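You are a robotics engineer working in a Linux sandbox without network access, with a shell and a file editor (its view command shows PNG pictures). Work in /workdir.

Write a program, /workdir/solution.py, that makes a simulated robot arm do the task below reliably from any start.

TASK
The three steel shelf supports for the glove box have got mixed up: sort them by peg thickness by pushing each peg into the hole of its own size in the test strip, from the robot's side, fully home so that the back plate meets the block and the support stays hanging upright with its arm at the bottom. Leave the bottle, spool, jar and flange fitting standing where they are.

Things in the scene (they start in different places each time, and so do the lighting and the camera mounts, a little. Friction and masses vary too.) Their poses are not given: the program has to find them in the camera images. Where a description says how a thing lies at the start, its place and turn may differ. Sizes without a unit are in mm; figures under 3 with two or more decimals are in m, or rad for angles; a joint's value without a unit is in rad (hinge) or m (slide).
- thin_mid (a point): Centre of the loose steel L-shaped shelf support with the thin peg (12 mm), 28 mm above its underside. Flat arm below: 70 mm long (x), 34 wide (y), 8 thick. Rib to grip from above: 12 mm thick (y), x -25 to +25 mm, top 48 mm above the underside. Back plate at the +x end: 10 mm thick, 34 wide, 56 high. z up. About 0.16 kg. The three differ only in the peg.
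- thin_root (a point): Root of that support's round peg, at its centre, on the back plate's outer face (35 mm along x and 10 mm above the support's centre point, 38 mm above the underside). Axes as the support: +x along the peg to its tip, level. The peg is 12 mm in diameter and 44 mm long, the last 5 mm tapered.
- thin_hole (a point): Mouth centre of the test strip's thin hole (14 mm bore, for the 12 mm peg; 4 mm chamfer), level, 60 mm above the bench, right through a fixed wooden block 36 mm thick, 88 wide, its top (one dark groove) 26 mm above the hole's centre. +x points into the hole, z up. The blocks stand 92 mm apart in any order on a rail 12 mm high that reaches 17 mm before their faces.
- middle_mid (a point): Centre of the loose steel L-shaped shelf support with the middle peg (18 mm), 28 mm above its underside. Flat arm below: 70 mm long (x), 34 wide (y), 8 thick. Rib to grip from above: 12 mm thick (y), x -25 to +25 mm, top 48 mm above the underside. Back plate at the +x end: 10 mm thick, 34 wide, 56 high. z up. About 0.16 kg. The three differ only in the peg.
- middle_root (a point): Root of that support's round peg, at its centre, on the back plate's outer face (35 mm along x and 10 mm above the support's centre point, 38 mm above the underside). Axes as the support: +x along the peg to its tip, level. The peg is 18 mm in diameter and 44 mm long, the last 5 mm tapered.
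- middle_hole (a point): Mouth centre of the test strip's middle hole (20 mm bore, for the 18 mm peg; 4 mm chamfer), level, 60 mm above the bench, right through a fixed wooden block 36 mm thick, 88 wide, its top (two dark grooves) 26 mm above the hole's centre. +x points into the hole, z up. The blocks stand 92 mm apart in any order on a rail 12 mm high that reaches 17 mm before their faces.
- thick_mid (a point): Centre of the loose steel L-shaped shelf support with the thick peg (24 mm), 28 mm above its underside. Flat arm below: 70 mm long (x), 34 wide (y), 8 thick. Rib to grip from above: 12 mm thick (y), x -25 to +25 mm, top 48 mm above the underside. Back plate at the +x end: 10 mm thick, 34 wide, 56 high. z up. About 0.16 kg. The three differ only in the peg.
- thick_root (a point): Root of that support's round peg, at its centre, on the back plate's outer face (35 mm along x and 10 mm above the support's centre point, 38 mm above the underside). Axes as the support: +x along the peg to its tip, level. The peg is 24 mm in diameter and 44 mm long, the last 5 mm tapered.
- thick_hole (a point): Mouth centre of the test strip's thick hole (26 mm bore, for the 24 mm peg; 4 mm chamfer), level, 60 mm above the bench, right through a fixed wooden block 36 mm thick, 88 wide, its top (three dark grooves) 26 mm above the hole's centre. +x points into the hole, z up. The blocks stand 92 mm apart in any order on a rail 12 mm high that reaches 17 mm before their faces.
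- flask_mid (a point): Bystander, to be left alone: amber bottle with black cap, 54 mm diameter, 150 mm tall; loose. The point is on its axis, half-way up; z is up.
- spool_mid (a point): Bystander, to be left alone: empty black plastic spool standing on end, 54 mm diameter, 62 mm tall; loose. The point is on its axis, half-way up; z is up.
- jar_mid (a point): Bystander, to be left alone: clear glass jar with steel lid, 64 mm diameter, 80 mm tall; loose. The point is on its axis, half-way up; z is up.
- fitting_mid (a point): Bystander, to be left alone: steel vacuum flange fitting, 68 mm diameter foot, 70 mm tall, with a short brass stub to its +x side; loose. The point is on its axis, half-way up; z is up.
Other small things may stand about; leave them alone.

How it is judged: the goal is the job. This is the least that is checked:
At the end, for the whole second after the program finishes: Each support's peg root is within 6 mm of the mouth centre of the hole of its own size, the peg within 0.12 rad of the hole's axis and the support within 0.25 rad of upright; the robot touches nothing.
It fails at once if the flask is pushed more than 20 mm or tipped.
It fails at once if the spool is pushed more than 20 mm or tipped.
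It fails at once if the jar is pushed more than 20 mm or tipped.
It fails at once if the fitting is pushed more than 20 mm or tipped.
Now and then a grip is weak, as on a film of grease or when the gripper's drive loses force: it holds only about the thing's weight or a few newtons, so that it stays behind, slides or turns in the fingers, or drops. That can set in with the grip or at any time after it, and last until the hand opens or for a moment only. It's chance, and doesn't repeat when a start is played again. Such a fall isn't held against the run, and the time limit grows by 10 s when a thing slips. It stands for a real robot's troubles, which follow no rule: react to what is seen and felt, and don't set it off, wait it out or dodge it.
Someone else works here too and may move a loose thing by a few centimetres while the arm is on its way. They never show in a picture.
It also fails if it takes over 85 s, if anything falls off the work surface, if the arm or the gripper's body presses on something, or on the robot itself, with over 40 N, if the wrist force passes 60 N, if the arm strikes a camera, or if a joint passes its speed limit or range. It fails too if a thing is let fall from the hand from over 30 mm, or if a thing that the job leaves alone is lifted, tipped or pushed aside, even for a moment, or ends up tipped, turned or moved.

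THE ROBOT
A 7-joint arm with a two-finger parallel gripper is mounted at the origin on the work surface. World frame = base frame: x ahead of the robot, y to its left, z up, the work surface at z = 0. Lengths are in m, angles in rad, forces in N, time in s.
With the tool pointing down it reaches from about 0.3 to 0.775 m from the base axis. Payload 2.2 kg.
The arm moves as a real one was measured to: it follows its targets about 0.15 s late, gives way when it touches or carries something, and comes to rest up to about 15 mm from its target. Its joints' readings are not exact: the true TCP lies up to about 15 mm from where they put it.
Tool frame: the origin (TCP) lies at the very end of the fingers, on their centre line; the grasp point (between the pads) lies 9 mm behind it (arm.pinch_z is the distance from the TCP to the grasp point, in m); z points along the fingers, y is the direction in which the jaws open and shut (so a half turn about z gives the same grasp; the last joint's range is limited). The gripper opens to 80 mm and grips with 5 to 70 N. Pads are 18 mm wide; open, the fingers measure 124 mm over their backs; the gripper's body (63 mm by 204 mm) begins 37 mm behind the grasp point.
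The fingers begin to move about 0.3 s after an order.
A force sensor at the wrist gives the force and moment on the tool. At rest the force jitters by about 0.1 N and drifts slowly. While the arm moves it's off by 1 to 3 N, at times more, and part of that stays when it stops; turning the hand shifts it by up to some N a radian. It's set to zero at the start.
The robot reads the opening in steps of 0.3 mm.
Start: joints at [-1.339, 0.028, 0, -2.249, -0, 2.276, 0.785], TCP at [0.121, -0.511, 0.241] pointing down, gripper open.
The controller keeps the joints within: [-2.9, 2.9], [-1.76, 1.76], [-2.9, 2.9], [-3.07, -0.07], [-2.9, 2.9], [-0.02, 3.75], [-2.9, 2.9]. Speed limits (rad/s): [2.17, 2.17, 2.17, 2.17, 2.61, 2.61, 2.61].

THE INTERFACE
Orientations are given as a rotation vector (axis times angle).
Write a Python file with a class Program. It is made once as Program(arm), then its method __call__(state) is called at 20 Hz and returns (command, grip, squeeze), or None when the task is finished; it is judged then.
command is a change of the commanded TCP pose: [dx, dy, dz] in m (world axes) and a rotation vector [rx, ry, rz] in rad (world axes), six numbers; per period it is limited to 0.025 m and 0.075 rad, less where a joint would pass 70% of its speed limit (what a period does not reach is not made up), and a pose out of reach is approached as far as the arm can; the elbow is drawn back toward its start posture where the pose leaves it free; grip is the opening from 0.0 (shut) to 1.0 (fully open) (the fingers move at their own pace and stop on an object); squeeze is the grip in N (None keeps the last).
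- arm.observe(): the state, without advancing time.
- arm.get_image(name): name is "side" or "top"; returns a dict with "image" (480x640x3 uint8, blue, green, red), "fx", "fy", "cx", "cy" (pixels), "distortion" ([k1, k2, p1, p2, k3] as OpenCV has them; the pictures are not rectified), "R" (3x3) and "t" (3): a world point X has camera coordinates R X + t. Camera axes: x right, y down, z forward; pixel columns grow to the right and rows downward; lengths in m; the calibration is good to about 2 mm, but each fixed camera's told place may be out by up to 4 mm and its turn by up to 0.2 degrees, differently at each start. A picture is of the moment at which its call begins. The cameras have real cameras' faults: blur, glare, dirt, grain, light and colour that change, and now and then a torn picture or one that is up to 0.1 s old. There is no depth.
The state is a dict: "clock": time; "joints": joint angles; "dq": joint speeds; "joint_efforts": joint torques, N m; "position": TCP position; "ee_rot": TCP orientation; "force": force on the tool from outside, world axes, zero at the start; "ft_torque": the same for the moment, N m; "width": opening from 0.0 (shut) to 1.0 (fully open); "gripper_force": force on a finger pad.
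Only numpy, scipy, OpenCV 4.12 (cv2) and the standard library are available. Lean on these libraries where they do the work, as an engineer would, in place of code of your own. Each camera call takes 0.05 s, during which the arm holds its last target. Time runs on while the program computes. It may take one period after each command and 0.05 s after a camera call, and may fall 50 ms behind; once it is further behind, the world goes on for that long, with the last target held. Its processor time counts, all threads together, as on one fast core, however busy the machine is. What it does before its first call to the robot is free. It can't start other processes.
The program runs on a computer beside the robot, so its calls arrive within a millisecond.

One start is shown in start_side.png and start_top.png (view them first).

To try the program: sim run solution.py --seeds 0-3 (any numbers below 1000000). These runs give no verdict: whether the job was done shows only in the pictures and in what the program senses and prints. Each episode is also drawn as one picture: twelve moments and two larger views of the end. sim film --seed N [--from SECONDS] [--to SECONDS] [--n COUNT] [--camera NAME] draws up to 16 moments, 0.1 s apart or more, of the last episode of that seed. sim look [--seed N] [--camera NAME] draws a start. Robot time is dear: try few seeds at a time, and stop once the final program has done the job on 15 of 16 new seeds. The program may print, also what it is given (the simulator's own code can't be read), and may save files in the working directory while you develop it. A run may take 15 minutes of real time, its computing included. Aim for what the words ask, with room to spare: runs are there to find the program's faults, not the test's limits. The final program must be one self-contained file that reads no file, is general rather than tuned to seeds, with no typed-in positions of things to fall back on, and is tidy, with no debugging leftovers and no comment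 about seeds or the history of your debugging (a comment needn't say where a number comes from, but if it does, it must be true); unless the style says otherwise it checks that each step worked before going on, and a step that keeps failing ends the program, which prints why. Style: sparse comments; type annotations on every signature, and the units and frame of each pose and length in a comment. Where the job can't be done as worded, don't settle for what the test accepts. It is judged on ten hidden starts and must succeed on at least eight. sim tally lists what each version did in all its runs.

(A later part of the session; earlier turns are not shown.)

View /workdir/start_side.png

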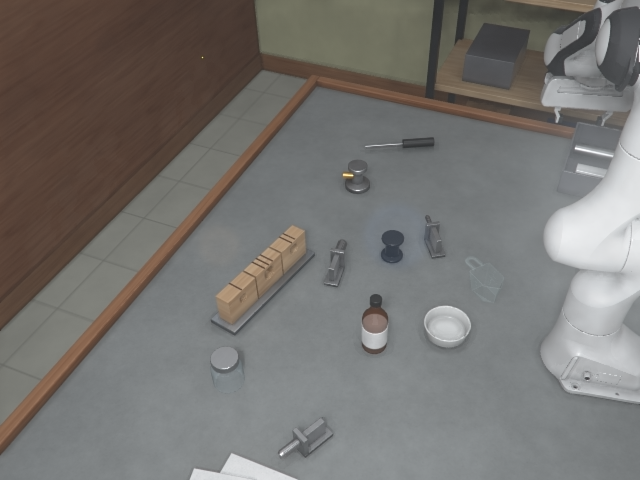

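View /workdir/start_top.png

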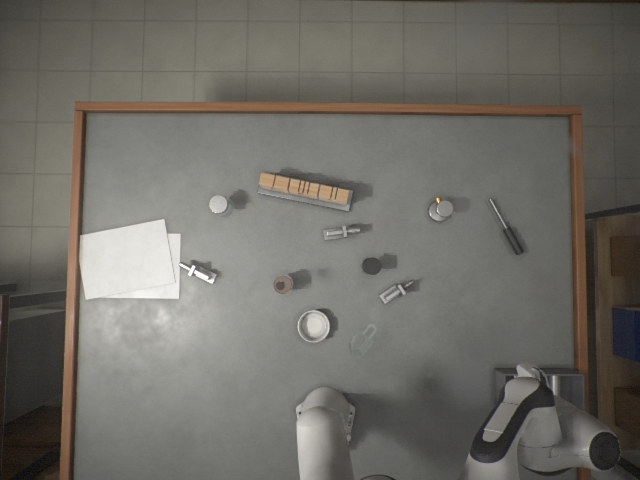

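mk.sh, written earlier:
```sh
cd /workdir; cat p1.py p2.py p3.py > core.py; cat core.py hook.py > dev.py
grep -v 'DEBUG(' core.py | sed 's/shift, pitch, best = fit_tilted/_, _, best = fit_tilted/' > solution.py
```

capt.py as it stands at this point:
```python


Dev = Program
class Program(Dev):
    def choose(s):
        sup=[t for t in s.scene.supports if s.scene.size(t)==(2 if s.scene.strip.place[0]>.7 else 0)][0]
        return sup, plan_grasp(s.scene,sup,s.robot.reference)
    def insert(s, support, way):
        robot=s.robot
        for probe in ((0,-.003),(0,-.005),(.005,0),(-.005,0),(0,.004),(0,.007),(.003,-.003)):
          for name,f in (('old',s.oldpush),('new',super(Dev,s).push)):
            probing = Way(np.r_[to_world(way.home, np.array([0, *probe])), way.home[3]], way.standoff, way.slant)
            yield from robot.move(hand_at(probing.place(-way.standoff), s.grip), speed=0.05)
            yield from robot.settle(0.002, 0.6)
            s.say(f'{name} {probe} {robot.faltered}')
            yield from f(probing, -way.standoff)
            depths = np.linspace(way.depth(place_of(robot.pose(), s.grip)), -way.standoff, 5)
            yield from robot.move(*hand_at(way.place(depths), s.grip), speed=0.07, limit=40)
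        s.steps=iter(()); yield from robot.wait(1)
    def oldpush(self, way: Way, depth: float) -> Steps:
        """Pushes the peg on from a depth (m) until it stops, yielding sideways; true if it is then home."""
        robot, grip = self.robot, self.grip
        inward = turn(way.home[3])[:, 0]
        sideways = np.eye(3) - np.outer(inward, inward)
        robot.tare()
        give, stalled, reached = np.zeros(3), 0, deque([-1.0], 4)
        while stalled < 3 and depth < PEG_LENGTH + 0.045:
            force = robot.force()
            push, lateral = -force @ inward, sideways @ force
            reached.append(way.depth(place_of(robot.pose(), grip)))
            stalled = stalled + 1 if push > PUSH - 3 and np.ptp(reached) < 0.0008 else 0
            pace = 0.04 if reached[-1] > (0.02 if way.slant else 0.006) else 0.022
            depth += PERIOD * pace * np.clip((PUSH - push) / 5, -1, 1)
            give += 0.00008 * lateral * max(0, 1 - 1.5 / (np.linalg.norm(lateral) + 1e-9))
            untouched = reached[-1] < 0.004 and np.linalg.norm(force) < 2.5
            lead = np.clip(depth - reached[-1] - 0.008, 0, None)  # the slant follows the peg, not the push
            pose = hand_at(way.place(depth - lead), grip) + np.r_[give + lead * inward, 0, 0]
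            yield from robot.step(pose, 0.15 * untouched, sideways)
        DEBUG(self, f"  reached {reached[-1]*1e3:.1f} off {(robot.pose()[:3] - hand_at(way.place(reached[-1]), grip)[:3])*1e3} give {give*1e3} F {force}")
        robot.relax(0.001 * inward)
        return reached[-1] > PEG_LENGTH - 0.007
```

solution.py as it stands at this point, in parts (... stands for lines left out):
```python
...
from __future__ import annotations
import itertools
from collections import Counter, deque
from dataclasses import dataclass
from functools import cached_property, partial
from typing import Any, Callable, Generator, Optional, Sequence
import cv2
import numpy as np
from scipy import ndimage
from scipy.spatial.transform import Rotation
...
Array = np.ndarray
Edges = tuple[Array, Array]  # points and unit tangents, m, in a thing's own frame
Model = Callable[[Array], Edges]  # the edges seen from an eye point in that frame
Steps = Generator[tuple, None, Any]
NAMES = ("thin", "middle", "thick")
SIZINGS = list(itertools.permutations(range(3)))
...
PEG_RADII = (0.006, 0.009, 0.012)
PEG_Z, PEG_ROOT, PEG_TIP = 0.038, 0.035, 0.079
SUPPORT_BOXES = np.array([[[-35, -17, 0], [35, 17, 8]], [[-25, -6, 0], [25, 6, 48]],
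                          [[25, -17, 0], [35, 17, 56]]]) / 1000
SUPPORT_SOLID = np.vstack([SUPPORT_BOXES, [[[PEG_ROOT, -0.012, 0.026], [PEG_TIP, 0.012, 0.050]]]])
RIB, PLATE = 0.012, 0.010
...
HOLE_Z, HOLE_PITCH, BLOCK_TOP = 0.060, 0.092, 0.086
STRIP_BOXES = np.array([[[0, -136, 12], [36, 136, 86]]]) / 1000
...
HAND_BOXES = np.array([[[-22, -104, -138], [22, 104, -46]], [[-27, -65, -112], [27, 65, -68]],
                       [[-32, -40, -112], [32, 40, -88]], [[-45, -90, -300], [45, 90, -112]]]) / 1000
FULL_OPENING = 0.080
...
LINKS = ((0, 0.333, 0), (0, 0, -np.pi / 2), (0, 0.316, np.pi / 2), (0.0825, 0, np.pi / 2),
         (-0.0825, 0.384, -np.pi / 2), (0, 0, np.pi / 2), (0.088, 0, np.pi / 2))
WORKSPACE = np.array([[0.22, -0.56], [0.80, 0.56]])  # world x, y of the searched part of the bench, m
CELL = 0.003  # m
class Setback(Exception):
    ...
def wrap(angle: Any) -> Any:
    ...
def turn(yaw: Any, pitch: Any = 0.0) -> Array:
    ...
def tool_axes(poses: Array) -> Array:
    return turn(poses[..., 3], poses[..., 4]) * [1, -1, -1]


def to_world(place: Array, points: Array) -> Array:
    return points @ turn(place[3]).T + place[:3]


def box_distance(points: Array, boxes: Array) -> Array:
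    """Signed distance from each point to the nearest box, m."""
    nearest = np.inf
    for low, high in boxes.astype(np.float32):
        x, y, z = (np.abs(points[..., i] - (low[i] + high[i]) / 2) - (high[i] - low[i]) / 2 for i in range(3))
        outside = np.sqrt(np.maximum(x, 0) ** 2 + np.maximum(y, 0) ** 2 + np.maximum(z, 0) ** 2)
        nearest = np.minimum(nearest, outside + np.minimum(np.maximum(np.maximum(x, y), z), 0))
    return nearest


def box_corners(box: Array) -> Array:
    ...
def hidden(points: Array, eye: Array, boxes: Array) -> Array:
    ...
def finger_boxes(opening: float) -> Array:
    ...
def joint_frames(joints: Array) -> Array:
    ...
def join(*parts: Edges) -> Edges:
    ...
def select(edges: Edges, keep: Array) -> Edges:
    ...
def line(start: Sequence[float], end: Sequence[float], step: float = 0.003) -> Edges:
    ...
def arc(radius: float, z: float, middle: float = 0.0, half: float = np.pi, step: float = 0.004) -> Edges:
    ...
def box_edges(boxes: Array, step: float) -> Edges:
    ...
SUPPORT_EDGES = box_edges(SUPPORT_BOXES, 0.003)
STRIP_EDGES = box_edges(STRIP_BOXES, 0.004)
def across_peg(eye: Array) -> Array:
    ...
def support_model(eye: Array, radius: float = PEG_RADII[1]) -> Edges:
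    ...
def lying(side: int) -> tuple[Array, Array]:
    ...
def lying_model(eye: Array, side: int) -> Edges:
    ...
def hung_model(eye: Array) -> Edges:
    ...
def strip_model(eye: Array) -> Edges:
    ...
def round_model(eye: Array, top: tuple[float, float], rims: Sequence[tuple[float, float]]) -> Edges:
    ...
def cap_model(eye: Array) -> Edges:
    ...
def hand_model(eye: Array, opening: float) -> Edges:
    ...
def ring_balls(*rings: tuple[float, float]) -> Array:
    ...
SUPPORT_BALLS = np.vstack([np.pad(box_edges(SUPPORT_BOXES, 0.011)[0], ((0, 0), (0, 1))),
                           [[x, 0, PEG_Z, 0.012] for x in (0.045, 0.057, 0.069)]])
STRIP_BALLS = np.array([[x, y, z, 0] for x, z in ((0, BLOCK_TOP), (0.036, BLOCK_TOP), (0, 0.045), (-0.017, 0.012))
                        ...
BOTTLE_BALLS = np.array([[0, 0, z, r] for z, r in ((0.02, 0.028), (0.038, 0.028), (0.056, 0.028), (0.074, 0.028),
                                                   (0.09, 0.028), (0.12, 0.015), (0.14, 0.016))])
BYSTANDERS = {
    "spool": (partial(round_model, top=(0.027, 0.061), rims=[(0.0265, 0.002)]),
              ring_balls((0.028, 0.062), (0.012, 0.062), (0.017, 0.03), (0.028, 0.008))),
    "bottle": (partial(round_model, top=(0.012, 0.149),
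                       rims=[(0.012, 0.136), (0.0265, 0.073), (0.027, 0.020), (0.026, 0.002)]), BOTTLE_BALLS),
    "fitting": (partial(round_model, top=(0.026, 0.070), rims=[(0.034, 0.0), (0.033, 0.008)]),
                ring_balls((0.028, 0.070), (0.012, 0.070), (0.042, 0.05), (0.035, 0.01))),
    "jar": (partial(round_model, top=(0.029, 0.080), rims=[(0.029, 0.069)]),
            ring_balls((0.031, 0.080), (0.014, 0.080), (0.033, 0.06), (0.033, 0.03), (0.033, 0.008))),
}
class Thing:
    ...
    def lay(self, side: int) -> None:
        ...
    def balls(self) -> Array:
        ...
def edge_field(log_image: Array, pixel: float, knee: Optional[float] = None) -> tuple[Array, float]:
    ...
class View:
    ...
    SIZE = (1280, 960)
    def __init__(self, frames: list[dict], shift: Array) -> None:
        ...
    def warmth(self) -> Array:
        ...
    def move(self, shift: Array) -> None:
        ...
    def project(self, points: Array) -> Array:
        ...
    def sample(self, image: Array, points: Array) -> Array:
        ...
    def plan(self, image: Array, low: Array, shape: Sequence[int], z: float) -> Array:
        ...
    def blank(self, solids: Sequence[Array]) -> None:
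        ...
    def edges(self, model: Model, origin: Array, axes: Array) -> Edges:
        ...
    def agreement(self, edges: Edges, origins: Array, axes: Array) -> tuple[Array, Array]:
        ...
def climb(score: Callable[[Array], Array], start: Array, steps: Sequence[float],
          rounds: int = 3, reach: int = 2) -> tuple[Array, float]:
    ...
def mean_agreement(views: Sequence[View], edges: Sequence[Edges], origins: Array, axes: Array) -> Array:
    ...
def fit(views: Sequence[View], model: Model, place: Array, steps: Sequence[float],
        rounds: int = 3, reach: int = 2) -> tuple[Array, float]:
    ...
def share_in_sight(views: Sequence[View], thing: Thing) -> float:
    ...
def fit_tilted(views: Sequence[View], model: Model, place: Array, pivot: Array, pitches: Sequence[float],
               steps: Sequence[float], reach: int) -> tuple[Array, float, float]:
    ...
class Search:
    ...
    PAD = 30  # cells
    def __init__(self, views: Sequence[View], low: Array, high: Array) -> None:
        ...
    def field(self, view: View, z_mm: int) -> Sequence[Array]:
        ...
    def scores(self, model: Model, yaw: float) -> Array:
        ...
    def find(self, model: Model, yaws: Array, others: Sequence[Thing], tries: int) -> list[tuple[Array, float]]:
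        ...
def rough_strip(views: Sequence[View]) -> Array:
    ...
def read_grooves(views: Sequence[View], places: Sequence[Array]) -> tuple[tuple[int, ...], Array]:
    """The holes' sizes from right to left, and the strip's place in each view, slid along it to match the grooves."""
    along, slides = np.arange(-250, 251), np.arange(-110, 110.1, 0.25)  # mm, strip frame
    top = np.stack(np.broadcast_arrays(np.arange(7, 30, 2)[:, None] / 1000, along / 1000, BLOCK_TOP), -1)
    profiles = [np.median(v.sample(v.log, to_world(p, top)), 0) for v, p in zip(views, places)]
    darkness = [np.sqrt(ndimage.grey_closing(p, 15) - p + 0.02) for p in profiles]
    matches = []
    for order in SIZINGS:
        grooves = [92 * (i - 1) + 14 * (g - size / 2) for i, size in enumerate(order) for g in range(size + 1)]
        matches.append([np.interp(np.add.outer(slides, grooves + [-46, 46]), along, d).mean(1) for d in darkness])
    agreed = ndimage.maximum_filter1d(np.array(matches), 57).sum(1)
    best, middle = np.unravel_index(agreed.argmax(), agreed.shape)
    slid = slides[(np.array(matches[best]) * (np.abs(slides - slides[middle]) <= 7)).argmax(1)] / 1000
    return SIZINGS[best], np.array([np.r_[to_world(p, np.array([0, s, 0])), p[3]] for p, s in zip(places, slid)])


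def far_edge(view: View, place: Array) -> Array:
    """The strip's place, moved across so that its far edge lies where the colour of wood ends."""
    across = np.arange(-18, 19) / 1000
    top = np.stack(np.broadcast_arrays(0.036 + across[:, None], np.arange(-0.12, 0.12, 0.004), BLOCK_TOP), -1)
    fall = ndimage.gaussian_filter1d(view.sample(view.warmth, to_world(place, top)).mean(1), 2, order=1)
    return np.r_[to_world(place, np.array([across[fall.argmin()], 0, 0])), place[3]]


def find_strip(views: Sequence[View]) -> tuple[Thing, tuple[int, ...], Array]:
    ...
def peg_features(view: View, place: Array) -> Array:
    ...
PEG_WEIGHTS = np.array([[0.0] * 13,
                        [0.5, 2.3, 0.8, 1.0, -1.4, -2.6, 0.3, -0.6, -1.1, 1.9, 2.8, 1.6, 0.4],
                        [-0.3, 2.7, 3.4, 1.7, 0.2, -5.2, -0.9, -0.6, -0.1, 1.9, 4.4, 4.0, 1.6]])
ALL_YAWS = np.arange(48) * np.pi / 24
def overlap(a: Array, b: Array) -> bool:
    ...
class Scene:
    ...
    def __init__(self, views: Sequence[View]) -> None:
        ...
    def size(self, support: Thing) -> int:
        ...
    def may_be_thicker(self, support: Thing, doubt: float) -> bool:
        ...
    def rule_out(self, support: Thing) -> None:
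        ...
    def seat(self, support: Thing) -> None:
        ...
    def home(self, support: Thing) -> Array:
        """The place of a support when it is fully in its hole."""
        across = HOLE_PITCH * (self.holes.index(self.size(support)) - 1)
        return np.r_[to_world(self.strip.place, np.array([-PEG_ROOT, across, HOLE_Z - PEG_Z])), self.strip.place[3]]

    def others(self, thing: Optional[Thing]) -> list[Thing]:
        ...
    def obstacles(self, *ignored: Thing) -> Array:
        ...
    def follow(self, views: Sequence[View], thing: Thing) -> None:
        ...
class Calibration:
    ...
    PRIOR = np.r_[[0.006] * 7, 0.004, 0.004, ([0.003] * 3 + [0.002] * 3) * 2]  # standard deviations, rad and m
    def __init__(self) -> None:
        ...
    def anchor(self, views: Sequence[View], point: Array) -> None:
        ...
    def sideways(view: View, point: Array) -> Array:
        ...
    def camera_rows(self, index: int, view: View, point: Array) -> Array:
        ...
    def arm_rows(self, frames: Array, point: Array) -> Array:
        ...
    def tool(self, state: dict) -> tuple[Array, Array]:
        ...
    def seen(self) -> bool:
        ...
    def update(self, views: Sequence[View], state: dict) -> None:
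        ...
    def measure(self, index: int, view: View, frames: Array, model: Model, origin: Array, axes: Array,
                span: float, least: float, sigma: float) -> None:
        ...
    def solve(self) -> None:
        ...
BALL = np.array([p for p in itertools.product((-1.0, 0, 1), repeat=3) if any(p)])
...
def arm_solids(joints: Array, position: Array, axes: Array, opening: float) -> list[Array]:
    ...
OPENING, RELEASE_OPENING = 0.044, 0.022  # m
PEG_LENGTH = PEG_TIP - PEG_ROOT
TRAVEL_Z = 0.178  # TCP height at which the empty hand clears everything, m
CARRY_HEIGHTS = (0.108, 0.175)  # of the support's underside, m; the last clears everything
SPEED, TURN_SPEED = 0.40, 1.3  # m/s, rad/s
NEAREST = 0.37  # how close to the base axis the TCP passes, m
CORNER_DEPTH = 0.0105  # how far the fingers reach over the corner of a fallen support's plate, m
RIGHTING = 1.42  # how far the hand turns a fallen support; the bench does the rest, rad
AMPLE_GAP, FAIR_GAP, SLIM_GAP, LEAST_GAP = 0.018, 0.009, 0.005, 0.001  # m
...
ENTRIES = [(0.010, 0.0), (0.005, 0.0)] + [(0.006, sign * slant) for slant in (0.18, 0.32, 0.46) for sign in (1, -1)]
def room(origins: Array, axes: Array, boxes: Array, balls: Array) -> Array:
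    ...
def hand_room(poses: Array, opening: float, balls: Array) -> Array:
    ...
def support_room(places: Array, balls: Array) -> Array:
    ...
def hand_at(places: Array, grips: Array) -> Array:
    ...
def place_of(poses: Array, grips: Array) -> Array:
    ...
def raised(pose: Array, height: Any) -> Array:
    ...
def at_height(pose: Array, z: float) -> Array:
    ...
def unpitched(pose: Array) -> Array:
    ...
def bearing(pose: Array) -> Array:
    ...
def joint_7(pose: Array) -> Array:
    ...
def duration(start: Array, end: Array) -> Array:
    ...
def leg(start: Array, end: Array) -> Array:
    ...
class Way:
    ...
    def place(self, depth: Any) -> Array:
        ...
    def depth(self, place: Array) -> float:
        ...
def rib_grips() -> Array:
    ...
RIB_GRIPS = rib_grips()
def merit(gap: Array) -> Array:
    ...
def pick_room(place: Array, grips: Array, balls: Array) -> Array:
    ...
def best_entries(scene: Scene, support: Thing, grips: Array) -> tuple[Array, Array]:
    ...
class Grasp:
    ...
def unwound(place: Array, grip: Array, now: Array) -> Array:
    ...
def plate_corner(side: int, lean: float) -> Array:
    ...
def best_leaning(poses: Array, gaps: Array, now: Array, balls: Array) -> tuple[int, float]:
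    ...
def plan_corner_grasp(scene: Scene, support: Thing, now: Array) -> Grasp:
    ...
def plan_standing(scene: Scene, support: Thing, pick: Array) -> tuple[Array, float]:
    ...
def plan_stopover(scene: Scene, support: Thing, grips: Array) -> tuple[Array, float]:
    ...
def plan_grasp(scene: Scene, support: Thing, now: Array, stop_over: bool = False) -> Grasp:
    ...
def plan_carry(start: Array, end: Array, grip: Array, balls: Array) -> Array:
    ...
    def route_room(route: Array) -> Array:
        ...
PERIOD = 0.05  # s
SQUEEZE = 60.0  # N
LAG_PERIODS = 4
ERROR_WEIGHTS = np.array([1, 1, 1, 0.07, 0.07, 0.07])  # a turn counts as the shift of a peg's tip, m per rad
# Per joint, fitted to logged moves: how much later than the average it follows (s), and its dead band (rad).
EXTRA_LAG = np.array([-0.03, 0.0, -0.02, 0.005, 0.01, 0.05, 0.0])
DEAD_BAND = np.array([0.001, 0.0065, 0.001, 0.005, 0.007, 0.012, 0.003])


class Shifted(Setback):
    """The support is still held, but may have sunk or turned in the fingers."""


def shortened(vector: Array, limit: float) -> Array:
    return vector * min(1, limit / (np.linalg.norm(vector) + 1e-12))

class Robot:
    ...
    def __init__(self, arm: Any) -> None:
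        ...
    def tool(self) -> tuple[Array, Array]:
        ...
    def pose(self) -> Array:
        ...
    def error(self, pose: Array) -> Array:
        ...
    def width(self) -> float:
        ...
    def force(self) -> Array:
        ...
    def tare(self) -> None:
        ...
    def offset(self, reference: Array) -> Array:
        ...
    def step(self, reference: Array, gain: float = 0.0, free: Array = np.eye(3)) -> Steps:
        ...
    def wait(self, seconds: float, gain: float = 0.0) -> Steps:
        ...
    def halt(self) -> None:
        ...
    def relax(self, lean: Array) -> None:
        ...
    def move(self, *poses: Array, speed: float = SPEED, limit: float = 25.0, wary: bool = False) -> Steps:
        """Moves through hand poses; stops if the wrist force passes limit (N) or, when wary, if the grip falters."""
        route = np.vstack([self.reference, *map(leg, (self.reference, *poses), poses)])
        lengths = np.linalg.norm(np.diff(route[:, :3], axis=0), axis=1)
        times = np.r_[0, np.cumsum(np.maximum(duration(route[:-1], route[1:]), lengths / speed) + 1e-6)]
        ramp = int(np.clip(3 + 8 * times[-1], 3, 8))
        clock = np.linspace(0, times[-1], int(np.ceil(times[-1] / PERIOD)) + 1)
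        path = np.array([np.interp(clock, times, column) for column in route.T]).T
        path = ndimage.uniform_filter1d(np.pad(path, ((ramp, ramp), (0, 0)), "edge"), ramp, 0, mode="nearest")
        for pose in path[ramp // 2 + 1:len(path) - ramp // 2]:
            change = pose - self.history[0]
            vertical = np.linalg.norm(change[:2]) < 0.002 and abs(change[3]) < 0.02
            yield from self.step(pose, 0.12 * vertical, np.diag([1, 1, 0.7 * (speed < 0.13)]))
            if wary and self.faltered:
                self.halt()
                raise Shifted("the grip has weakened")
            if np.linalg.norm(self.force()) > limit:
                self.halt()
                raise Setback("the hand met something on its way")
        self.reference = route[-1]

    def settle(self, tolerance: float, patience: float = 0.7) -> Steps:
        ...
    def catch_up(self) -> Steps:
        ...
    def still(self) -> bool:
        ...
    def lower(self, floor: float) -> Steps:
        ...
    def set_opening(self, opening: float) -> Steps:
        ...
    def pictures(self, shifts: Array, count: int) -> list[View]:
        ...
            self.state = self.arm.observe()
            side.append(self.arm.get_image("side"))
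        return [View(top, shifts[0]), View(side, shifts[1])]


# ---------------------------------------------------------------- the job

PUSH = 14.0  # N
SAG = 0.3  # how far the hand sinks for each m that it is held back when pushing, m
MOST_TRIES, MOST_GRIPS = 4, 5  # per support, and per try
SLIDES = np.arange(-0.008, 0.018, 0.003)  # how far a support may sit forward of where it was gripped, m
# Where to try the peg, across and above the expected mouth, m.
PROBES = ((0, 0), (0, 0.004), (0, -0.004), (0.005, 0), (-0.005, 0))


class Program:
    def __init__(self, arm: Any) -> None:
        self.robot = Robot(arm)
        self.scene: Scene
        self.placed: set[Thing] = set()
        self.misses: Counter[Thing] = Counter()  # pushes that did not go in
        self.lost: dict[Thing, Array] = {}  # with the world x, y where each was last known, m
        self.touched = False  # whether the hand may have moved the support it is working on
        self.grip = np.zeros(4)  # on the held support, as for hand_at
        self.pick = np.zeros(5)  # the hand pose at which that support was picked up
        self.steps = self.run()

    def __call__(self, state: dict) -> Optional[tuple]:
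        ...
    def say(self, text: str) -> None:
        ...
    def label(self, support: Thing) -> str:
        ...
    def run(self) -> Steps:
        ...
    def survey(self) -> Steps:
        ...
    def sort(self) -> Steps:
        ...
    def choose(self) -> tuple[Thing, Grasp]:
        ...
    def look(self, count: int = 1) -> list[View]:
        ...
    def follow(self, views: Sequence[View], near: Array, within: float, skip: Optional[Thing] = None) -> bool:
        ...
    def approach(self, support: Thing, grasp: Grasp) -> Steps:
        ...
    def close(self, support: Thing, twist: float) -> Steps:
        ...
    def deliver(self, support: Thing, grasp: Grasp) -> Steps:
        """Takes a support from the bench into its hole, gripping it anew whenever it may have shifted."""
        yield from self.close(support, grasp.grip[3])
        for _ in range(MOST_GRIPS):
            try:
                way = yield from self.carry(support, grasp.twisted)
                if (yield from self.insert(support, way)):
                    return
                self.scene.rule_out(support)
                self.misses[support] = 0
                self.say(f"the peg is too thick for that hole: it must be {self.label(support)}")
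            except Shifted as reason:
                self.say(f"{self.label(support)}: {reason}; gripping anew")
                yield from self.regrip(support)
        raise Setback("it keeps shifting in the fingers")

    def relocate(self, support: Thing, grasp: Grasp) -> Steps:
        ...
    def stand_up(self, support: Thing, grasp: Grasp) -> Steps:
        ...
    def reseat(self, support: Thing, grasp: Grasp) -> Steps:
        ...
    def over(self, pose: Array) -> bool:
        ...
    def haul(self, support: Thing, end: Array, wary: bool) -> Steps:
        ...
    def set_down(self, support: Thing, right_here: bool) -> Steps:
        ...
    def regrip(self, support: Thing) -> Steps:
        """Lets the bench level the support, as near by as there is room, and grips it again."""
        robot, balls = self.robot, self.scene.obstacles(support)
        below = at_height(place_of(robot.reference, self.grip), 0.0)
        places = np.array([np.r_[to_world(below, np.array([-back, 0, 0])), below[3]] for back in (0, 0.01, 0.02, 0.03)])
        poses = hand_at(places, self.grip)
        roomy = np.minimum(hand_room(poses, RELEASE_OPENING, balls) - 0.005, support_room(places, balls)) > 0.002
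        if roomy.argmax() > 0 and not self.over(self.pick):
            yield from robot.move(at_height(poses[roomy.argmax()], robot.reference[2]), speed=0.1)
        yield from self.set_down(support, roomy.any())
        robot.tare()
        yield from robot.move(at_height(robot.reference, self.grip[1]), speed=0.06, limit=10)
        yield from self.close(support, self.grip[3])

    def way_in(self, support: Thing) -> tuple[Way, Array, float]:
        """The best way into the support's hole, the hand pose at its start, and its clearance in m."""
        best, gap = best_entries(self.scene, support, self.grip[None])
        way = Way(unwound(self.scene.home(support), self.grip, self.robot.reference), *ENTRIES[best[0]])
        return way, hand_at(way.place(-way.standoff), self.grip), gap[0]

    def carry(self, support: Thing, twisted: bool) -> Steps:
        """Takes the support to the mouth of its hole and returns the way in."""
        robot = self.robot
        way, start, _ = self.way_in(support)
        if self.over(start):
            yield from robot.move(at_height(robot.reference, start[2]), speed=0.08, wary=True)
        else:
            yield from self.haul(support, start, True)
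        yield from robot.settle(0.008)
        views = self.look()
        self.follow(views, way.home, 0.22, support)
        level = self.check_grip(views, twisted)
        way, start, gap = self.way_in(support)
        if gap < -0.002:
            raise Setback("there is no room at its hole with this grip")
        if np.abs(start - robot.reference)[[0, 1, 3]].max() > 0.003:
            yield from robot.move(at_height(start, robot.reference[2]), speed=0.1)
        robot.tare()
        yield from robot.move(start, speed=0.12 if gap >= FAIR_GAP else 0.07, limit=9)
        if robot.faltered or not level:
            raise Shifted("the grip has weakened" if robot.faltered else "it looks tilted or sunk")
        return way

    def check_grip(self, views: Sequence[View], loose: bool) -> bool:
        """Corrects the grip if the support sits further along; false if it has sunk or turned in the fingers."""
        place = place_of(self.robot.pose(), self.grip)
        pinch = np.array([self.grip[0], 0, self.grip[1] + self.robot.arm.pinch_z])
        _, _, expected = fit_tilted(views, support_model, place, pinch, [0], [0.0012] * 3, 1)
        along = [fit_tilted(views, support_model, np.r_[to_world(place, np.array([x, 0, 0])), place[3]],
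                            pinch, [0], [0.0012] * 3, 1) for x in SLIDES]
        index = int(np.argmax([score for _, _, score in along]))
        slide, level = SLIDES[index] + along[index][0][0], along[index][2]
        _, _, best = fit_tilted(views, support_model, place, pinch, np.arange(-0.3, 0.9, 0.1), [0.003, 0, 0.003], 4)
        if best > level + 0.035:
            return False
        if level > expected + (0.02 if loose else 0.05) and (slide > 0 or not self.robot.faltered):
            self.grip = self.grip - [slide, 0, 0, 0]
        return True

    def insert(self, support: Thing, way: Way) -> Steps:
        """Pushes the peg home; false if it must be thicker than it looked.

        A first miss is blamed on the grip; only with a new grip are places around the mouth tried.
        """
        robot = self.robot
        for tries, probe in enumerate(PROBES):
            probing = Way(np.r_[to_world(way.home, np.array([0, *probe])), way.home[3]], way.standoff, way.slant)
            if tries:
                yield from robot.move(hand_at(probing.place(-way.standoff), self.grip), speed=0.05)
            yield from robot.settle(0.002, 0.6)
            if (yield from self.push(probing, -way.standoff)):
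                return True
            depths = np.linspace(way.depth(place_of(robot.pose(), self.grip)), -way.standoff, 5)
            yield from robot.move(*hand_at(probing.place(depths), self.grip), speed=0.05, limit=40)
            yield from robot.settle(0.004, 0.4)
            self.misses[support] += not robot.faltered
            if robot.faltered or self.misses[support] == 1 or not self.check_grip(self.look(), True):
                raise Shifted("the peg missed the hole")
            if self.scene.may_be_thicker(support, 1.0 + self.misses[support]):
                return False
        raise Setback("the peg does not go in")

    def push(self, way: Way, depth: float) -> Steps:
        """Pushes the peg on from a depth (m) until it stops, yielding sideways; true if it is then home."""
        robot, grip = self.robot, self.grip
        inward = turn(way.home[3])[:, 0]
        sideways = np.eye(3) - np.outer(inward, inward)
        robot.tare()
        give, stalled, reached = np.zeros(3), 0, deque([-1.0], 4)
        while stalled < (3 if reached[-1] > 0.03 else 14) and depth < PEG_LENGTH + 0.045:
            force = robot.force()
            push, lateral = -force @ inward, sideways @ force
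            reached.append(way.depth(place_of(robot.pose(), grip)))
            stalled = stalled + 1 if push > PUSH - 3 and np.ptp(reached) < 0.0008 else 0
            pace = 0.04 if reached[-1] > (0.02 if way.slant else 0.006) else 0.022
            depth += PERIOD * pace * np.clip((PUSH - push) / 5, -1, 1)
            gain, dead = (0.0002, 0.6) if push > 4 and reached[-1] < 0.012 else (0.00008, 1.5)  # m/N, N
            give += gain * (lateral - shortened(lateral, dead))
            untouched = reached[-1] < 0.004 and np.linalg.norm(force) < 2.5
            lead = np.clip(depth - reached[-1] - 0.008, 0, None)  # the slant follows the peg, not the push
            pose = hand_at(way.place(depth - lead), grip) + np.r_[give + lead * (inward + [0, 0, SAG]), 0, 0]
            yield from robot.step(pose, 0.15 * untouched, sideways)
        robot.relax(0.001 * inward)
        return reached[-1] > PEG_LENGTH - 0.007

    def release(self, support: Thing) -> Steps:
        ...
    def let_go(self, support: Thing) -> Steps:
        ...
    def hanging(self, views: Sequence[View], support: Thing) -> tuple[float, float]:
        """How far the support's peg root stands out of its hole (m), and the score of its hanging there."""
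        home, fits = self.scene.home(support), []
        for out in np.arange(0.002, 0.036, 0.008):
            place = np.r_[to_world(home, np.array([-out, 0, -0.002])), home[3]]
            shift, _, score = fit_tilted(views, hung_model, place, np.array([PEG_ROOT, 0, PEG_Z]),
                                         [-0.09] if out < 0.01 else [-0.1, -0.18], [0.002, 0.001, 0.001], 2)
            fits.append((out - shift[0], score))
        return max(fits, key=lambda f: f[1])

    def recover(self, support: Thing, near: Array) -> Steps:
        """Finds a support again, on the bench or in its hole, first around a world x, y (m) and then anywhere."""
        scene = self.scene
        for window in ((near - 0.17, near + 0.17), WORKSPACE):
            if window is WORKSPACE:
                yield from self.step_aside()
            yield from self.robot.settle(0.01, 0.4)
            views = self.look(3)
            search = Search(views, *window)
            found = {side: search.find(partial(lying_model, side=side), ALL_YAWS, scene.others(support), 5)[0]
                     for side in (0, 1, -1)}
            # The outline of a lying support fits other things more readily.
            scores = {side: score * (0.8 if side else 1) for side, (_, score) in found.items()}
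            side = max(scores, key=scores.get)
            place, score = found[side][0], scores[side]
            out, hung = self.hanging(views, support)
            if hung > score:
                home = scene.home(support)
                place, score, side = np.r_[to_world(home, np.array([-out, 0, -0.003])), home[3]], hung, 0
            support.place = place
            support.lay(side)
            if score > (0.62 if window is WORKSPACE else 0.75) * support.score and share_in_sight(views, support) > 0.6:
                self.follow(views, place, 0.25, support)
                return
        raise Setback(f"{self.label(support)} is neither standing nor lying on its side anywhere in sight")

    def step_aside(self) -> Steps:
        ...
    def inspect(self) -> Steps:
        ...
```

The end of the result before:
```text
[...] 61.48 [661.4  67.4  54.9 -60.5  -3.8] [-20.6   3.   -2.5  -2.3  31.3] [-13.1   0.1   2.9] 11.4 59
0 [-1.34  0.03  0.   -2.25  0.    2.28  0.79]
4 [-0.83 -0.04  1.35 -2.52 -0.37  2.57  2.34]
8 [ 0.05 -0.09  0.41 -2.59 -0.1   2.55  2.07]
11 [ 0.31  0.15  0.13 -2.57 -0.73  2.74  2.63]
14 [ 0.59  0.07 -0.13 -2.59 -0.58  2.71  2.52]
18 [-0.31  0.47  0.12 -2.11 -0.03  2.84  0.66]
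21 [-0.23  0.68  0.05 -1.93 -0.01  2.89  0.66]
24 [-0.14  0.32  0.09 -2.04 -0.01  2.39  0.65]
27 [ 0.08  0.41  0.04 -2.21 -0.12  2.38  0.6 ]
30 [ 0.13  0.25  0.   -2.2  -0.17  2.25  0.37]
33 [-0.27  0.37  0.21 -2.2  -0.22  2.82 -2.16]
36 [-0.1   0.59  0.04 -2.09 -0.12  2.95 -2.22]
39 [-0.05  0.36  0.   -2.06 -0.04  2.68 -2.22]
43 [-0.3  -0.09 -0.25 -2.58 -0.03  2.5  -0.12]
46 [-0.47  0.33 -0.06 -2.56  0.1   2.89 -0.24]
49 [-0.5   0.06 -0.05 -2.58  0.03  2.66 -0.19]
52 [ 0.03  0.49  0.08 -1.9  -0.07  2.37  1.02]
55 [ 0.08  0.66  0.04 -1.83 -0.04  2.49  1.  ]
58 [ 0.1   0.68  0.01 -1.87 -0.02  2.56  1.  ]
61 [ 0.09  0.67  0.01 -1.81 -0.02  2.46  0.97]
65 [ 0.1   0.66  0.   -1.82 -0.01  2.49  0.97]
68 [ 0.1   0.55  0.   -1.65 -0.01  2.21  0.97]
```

```bash
cd /workdir && python3 - <<'E'
def sub(f,*pairs):
    s=open(f).read()
    for a,b in pairs:
        assert s.count(a)==1,(a,s.count(a)); s=s.replace(a,b)
    open(f,'w').write(s)
sub('p3.py',*[(b,a) for a,b in (
("        while stalled < 3 and depth < PEG_LENGTH + 0.045:","        while stalled < (3 if reached[-1] > 0.03 else 14) and depth < PEG_LENGTH + 0.045:"),
("            give += 0.00008 * lateral * max(0, 1 - 1.5 / (np.linalg.norm(lateral) + 1e-9))\n",
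 "            gain, dead = (0.0002, 0.6) if push > 4 and reached[-1] < 0.012 else (0.00008, 1.5)  # m/N, N\n            give += gain * (lateral - shortened(lateral, dead))\n"),
("np.r_[give + lead * inward, 0, 0]","np.r_[give + lead * (inward + [0, 0, SAG]), 0, 0]"),
("PUSH = 14.0  # N\n","PUSH = 14.0  # N\nSAG = 0.3  # how far the hand sinks for each m that it is held back when pushing, m\n"))])
sub('p3.py',
("0.00008 * lateral * max(0, 1 - 1.5 / (np.linalg.norm(lateral) + 1e-9))","0.00008 * (lateral - shortened(lateral, 1.5))"),
("PROBES = ((0, 0), (0, 0.004), (0, -0.004), (0.005, 0), (-0.005, 0))","PROBES = ((0, 0), (0, 0.0045), (-0.005, 0), (0.005, 0), (0, -0.0045))"),
("        self.steps = self.run()\n","        self.aim = -0.0017  # how far left of where it is seen the hand finds a hole, m\n        self.steps = self.run()\n"),
('''        way = Way(unwound(self.scene.home(support), self.grip, self.robot.reference), *ENTRIES[best[0]])
''','''        home = unwound(self.scene.home(support), self.grip, self.robot.reference)
        way = Way(shifted(home, 0, self.aim, 0), *ENTRIES[best[0]])
'''),
('''            probing = Way(np.r_[to_world(way.home, np.array([0, *probe])), way.home[3]], way.standoff, way.slant)
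''','''            probing = Way(shifted(way.home, 0, *probe), way.standoff, way.slant)
'''),
('''-way.standoff)):
                return True
''','''-way.standoff)):
                self.aim += 0.4 * (robot.pose() - hand_at(way.home, self.grip))[:3] @ turn(way.home[3])[:, 1]
                return True
'''),
("1.0 + self.misses[support]","0.5 + self.misses[support]"),
("[np.r_[to_world(below, np.array([-back, 0, 0])), below[3]] for back","[shifted(below, -back, 0, 0) for back"),
('''np.r_[to_world(place, np.array([x, 0, 0])), place[3]],
                            pinch, [0], [0.0012] * 3, 1) for x in SLIDES]''','''shifted(place, x, 0, 0), pinch, [0], [0.0012] * 3, 1) for x in SLIDES]'''),
("np.r_[to_world(home, np.array([-out, 0, -0.002])), home[3]]","shifted(home, -out, 0, -0.002)"),
('''                home = scene.home(support)
                place, score, side = np.r_[to_world(home, np.array([-out, 0, -0.003])), home[3]], hung, 0''','''                place, score, side = shifted(scene.home(support), -out, 0, -0.003), hung, 0'''),
)
sub('p1.py',
('''def box_distance(''','''def shifted(place: Array, x: float, y: float, z: float) -> Array:
    """A place moved along its own axes, m."""
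    return np.r_[to_world(place, np.array([x, y, z])), place[3]]


def box_distance('''),
("[np.r_[to_world(p, np.array([0, s, 0])), p[3]] for p, s","[shifted(p, 0, s, 0) for p, s"),
("np.r_[to_world(place, np.array([across[fall.argmin()], 0, 0])), place[3]]","shifted(place, across[fall.argmin()], 0, 0)"),
("np.r_[to_world(self.strip.place, np.array([-PEG_ROOT, across, HOLE_Z - PEG_Z])), self.strip.place[3]]","shifted(self.strip.place, -PEG_ROOT, across, HOLE_Z - PEG_Z)"),
)
E
sed -i 's/class Shifted(/class BadGrip(/; s/raise Shifted(/raise BadGrip(/; s/except Shifted /except BadGrip /' p3.py; sh mk.sh; awk 'length>120{print FNR": "$0}' solution.py; grep -n Shifted solution.py;  mv runs/*.pkl old/; sim run dev.py --seeds 108,8,41 | grep -v drawn | grep -v "held\|insert\|score"
```

```text
seed 108: ran (58.08 s, 3.12 s of it while the program computed)
  peaks (forces smoothed over 0.04 s; joint_speed as a share of its limit): {'wrist_N': 17.41, 'joint_speed': 0.7}; upsets: ['thin_support was moved 27 mm at 3.0 s']
  printed:
      0.2 s: strip [708.1 -27.5   0.  -60.5] holes (0, 1, 2) margin 3.7 0:[ 417.   222.     0.  5558.7] 1:[ 490.    49.     0.  4138.8] 2:[ 374.  -228.5    0.   422.7]
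      0.2 s: pick 0 gap 24 grip [   7.   29. -260.    0.] twist 0.00
      4.3 s: something has been moved
      6.0 s: the thin support: the cameras have not made out the wrist
      7.7 s: pick 0 gap 22 grip [   7.   29. -260.    0.] twist 0.00
     13.2 s:   gripped [   9.4   26.5 -273.2    0. ] w 11.4 F 60
     21.1 s:   reached 43.6 off [ 0.1  1.5 -0.1] give [-0.1 -1.4  2.9] F [-15.3  -0.6   5.9]
     22.6 s: the thin support is home
     22.6 s: pick 1 gap 23 grip [  -7.    29.   260.  3141.6] twist -0.60
     28.1 s:   gripped [  -7.4   28.5  261.8 3141.6] w 11.4 F 60
     37.1 s:   reached 44.7 off [0.1 2.1 0.1] give [-0.1 -1.   2.7] F [-14.6  -0.9   4.7]
     38.6 s: the middle support is home
     38.6 s: pick 2 gap 19 grip [ 7. 34.  0.  0.] twist 0.00
     45.6 s:   gripped [ 7.7 31.9 -2.7  0. ] w 11.4 F 60
     52.6 s:   reached 45.2 off [-0.  -0.3  1.9] give [-0.1 -1.8  3.7] F [-14.7  -1.5   5.5]
     54.1 s: the thick support is home
     56.2 s: the thin support is seen hanging, its root 2 mm before the mouth
     56.2 s: the middle support is seen hanging, its root 3 mm before the mouth
     56.2 s: the thick support is seen hanging, its root 2 mm before the mouth
     56.2 s: all three supports hang in their holes
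    /workdir/runs/r25290978.pkl weak [] [ 4.6  6.5  1.5 -0.4 -1.5  0.4 -0.2  0.5  1.3] dq [48.7 41.1 53.  47.6 62.5 25.3 70.3]
seed 8: ran (53.45 s, 2.7 s of it while the program computed)
  peaks (forces smoothed over 0.04 s; joint_speed as a share of its limit): {'wrist_N': 16.8, 'joint_speed': 0.7}; upsets: ['thin_support was moved 16 mm at 2.6 s']
  printed:
      0.2 s: strip [592.4 -23.    0.  116.1] holes (2, 0, 1) margin 2.6 2:[ 393.   269.     0.  3272.5] 1:[ 533.  -324.5    0.  4067.9] 0:[ 463.5   24.     0.  5356.9]
      0.2 s: pick 0 gap 18 grip [ 7. 29.  0.  0.] twist 0.00
      3.6 s: something has been moved
      8.3 s:   gripped [   2.7   26.8 -274.2    0. ] w 11.4 F 60
     15.7 s:   reached 41.1 off [-0.2  4.1 -0.7] give [ 0.1 -0.7  3.4] F [-15.4  -3.3   8.9]
     17.2 s: the thin support is home
     17.2 s: pick 1 gap 16 grip [   0.    29.     0.  3141.6] twist -0.30
     22.6 s:   gripped [   0.    29.3   -1.7 3141.6] w 11.4 F 60
     31.4 s:   reached 45.8 off [-0.1  2.2 -0.8] give [ 0.2 -1.6  1.9] F [-13.5  -4.6   4.8]
     32.9 s: the middle support is home
     32.9 s: pick 2 gap 14 grip [ 7. 29.  0.  0.] twist 0.00
     38.8 s:   gripped [ 4.1 26.4  1.8  0. ] w 11.4 F 60
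     47.7 s:   reached 45.5 off [0.1 0.7 0.9] give [ 0.4 -3.7  2.8] F [-13.3  -5.    4.5]
     49.2 s: the thick support is home
     51.3 s: the thick support is seen hanging, its root 3 mm before the mouth
     51.3 s: the middle support is seen hanging, its root 2 mm before the mouth
     51.3 s: the thin support is seen hanging, its root 2 mm before the mouth
     51.3 s: all three supports hang in their holes
    /workdir/runs/r25286037.pkl weak [] [ 2.2  7.9  2.4  0.7  0.6  0.1 -0.3 -1.2 -2.6] dq [29.1 30.9 23.7 35.4 44.  26.1 70.5]
seed 41: ran (47.12 s, 2.82 s of it while the program computed)
  peaks (forces smoothed over 0.04 s; joint_speed as a share of its limit): {'wrist_N': 17.27, 'joint_speed': 0.67}; upsets: ['thin_support was moved 15 mm at 1.9 s']
  printed:
      0.2 s: strip [694.7  28.4   0.  131. ] holes (1, 2, 0) margin 4.3 2:[ 469.   304.5    0.  5628.7] 1:[ 445.5  -17.     0.  5981.4] 0:[ 464.5 -302.     0.   151.8]
      0.2 s: pick 0 gap 25 grip [ 7. 29.  0.  0.] twist 0.00
      3.4 s: something has been moved
      7.4 s:   gripped [ 6.5 28.9  6.9  0. ] w 11.4 F 60
     14.6 s:   reached 46.0 off [ 0.4 -2.9  0.3] give [ 0.1 -0.9  3.4] F [-14.9  -3.2   5.7]
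     16.1 s: the thin support is home
     16.1 s: pick 1 gap 17 grip [   0.   29. -130.    0.] twist -0.30
     21.3 s:   gripped [   3.3   26.6 -133.7    0. ] w 11.4 F 60
     27.9 s:   reached 42.4 off [ 0.1 -0.7  0.6] give [ 0.1 -0.8  2.4] F [-15.6  -2.7   6.3]
     29.4 s: the middle support is home
     29.4 s: pick 2 gap 19 grip [ 7. 29.  0.  0.] twist 0.00
     34.7 s:   gripped [ 7.3 29.  -3.4  0. ] w 11.4 F 59
     41.6 s:   reached 41.3 off [-0.1  0.8 -0.1] give [ 0.1 -0.4  2.3] F [-15.2  -3.2   5.6]
     43.1 s: the thick support is home
     45.1 s: the thick support is seen hanging, its root 2 mm before the mouth
     45.1 s: the middle support is seen hanging, its root 2 mm before the mouth
     45.1 s: the thin support is seen hanging, its root 3 mm before the mouth
     45.1 s: all three supports hang in their holes
    /workdir/runs/r25274011.pkl weak [] [ 3.7 11.2  1.9  4.5  1.7 -2.1 -0.1 -2.7 -1.8] dq [31.8 45.6 16.  67.3 20.5 26.6 65.6]
3 run
```

```bash
cd /workdir && sed -i 's/self.aim = -0.0017 /self.aim = -0.0012 /' p3.py && sh mk.sh && md5sum solution.py && sed -n '1,60p' solution.py && sim run solution.py --seeds 110-117 | grep -v "is home"
```

```text
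437768ef0d30971a8649f83b143cec80  solution.py
"""Sorts three shelf supports into the holes of the test strip.

Units are m, rad, N and s. The world frame is the robot's base frame as the cameras see it.
A place is (x, y, z, yaw) in the world. A support's frame has its origin in the middle of its
underside and x along the peg; the strip's lies on the bench under the middle hole's mouth, x inward.
A fallen support's place is the point on the bench under its middle, with x along the peg.
A hand pose is the TCP's (x, y, z, yaw, pitch) in the world; yaw is not wrapped, so it fixes joint 7.
"""
from __future__ import annotations

import itertools
from collections import Counter, deque
from dataclasses import dataclass
from functools import cached_property, partial
from typing import Any, Callable, Generator, Optional, Sequence

import cv2
import numpy as np
from scipy import ndimage
from scipy.spatial.transform import Rotation

cv2.setNumThreads(1)
np.ones(30_000_000, np.uint8)  # freeing one large block makes the allocator reuse picture-sized ones

Array = np.ndarray
Edges = tuple[Array, Array]  # points and unit tangents, m, in a thing's own frame
Model = Callable[[Array], Edges]  # the edges seen from an eye point in that frame
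Steps = Generator[tuple, None, Any]

NAMES = ("thin", "middle", "thick")
SIZINGS = list(itertools.permutations(range(3)))

# Support frame, m. A box is its low and its high corner.
PEG_RADII = (0.006, 0.009, 0.012)
PEG_Z, PEG_ROOT, PEG_TIP = 0.038, 0.035, 0.079
SUPPORT_BOXES = np.array([[[-35, -17, 0], [35, 17, 8]], [[-25, -6, 0], [25, 6, 48]],
                          [[25, -17, 0], [35, 17, 56]]]) / 1000
SUPPORT_SOLID = np.vstack([SUPPORT_BOXES, [[[PEG_ROOT, -0.012, 0.026], [PEG_TIP, 0.012, 0.050]]]])
RIB, PLATE = 0.012, 0.010

# Strip frame, m.
HOLE_Z, HOLE_PITCH, BLOCK_TOP = 0.060, 0.092, 0.086
STRIP_BOXES = np.array([[[0, -136, 12], [36, 136, 86]]]) / 1000

# Tool frame, m: the gripper's body, which thickens toward the flange, and the wrist.
HAND_BOXES = np.array([[[-22, -104, -138], [22, 104, -46]], [[-27, -65, -112], [27, 65, -68]],
                       [[-32, -40, -112], [32, 40, -88]], [[-45, -90, -300], [45, 90, -112]]]) / 1000
FULL_OPENING = 0.080
# Each link's modified Denavit-Hartenberg a (m), d (m) and alpha (rad).
LINKS = ((0, 0.333, 0), (0, 0, -np.pi / 2), (0, 0.316, np.pi / 2), (0.0825, 0, np.pi / 2),
         (-0.0825, 0.384, -np.pi / 2), (0, 0, np.pi / 2), (0.088, 0, np.pi / 2))

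WORKSPACE = np.array([[0.22, -0.56], [0.80, 0.56]])  # world x, y of the searched part of the bench, m
CELL = 0.003  # m


class Setback(Exception):
    """A step that did not work."""


seed 110: ran (4.05 s, 1.25 s of it while the program computed)
  peaks (forces smoothed over 0.04 s; joint_speed as a share of its limit): {'wrist_N': 0.04, 'joint_speed': 0.0}
  printed:
      2.5 s: giving up: the cameras do not agree on the test strip
seed 111: ran (54.9 s, 3.05 s of it while the program computed)
  peaks (forces smoothed over 0.04 s; joint_speed as a share of its limit): {'wrist_N': 17.05, 'joint_speed': 0.59}
  printed:
     24.4 s: the thick support: the grip has weakened; gripping anew
     53.3 s: the middle support is seen hanging, its root 3 mm before the mouth
     53.3 s: the thick support is seen hanging, its root 3 mm before the mouth
     53.3 s: the thin support is seen hanging, its root 3 mm before the mouth
     53.3 s: all three supports hang in their holes
seed 112: ran (51.33 s, 3.23 s of it while the program computed)
  peaks (forces smoothed over 0.04 s; joint_speed as a share of its limit): {'wrist_N': 16.14, 'joint_speed': 0.6}
  printed:
     49.7 s: the middle support is seen hanging, its root 1 mm before the mouth
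     49.7 s: the thin support is seen hanging, its root 1 mm before the mouth
     49.7 s: the thick support is seen hanging, its root 2 mm before the mouth
     49.7 s: all three supports hang in their holes
seed 113: ran (46.99 s, 2.99 s of it while the program computed)
  peaks (forces smoothed over 0.04 s; joint_speed as a share of its limit): {'wrist_N': 16.34, 'joint_speed': 0.57}
  printed:
     45.4 s: the thick support is seen hanging, its root 2 mm before the mouth
     45.4 s: the thin support is seen hanging, its root 2 mm before the mouth
     45.4 s: the middle support is seen hanging, its root 3 mm before the mouth
     45.4 s: all three supports hang in their holes
seed 114: ran (48.57 s, 2.37 s of it while the program computed)
  peaks (forces smoothed over 0.04 s; joint_speed as a share of its limit): {'wrist_N': 17.14, 'joint_speed': 0.61}
  printed:
     47.0 s: the middle support is seen hanging, its root 3 mm before the mouth
     47.0 s: the thick support is seen hanging, its root 3 mm before the mouth
     47.0 s: the thin support is seen hanging, its root 4 mm before the mouth
     47.0 s: all three supports hang in their holes
seed 115: ran (50.58 s, 2.83 s of it while the program computed)
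  peaks (forces smoothed over 0.04 s; joint_speed as a share of its limit): {'wrist_N': 17.45, 'joint_speed': 0.62}
  printed:
     49.0 s: the middle support is seen hanging, its root 2 mm before the mouth
     49.0 s: the thick support is seen hanging, its root 2 mm before the mouth
     49.0 s: the thin support is seen hanging, its root 2 mm before the mouth
     49.0 s: all three supports hang in their holes
seed 116: stopped at 95.01 s: out of time (95.01 s, 5.56 s of it while the program computed)
  peaks (forces smoothed over 0.04 s; joint_speed as a share of its limit): {'wrist_N': 17.16, 'joint_speed': 0.61}
  printed:
     39.3 s: the thin support: the grip has weakened; gripping anew
     48.5 s: the thin support: the peg missed the hole; gripping anew
     67.0 s: the thin support: the peg does not go in
     85.2 s: the thin support: it looks tilted or sunk; gripping anew
seed 117: ran (61.22 s, 5.07 s of it while the program computed)
  peaks (forces smoothed over 0.04 s; joint_speed as a share of its limit): {'wrist_N': 21.98, 'joint_speed': 0.6}; upsets: ['thin_support was moved 29 mm at 2.7 s']
  printed:
      6.5 s: the thin support: the hand met something on its way
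     59.7 s: the middle support is seen hanging, its root 3 mm before the mouth
     59.7 s: the thick support is seen hanging, its root 2 mm before the mouth
     59.7 s: the thin support is seen hanging, its root 3 mm before the mouth
     59.7 s: all three supports hang in their holes
seed 110 drawn, picture: /workdir/pics/film_127_110.png
seed 111 drawn, picture: /workdir/pics/film_127_111.png
seed 112 drawn, picture: /workdir/pics/film_127_112.png
seed 113 drawn, picture: /workdir/pics/film_127_113.png
seed 114 drawn, picture: /workdir/pics/film_127_114.png
seed 115 drawn, picture: /workdir/pics/film_127_115.png
seed 116 drawn, picture: /workdir/pics/film_127_116.png
seed 117 drawn, picture: /workdir/pics/film_127_117.png
8 run
```

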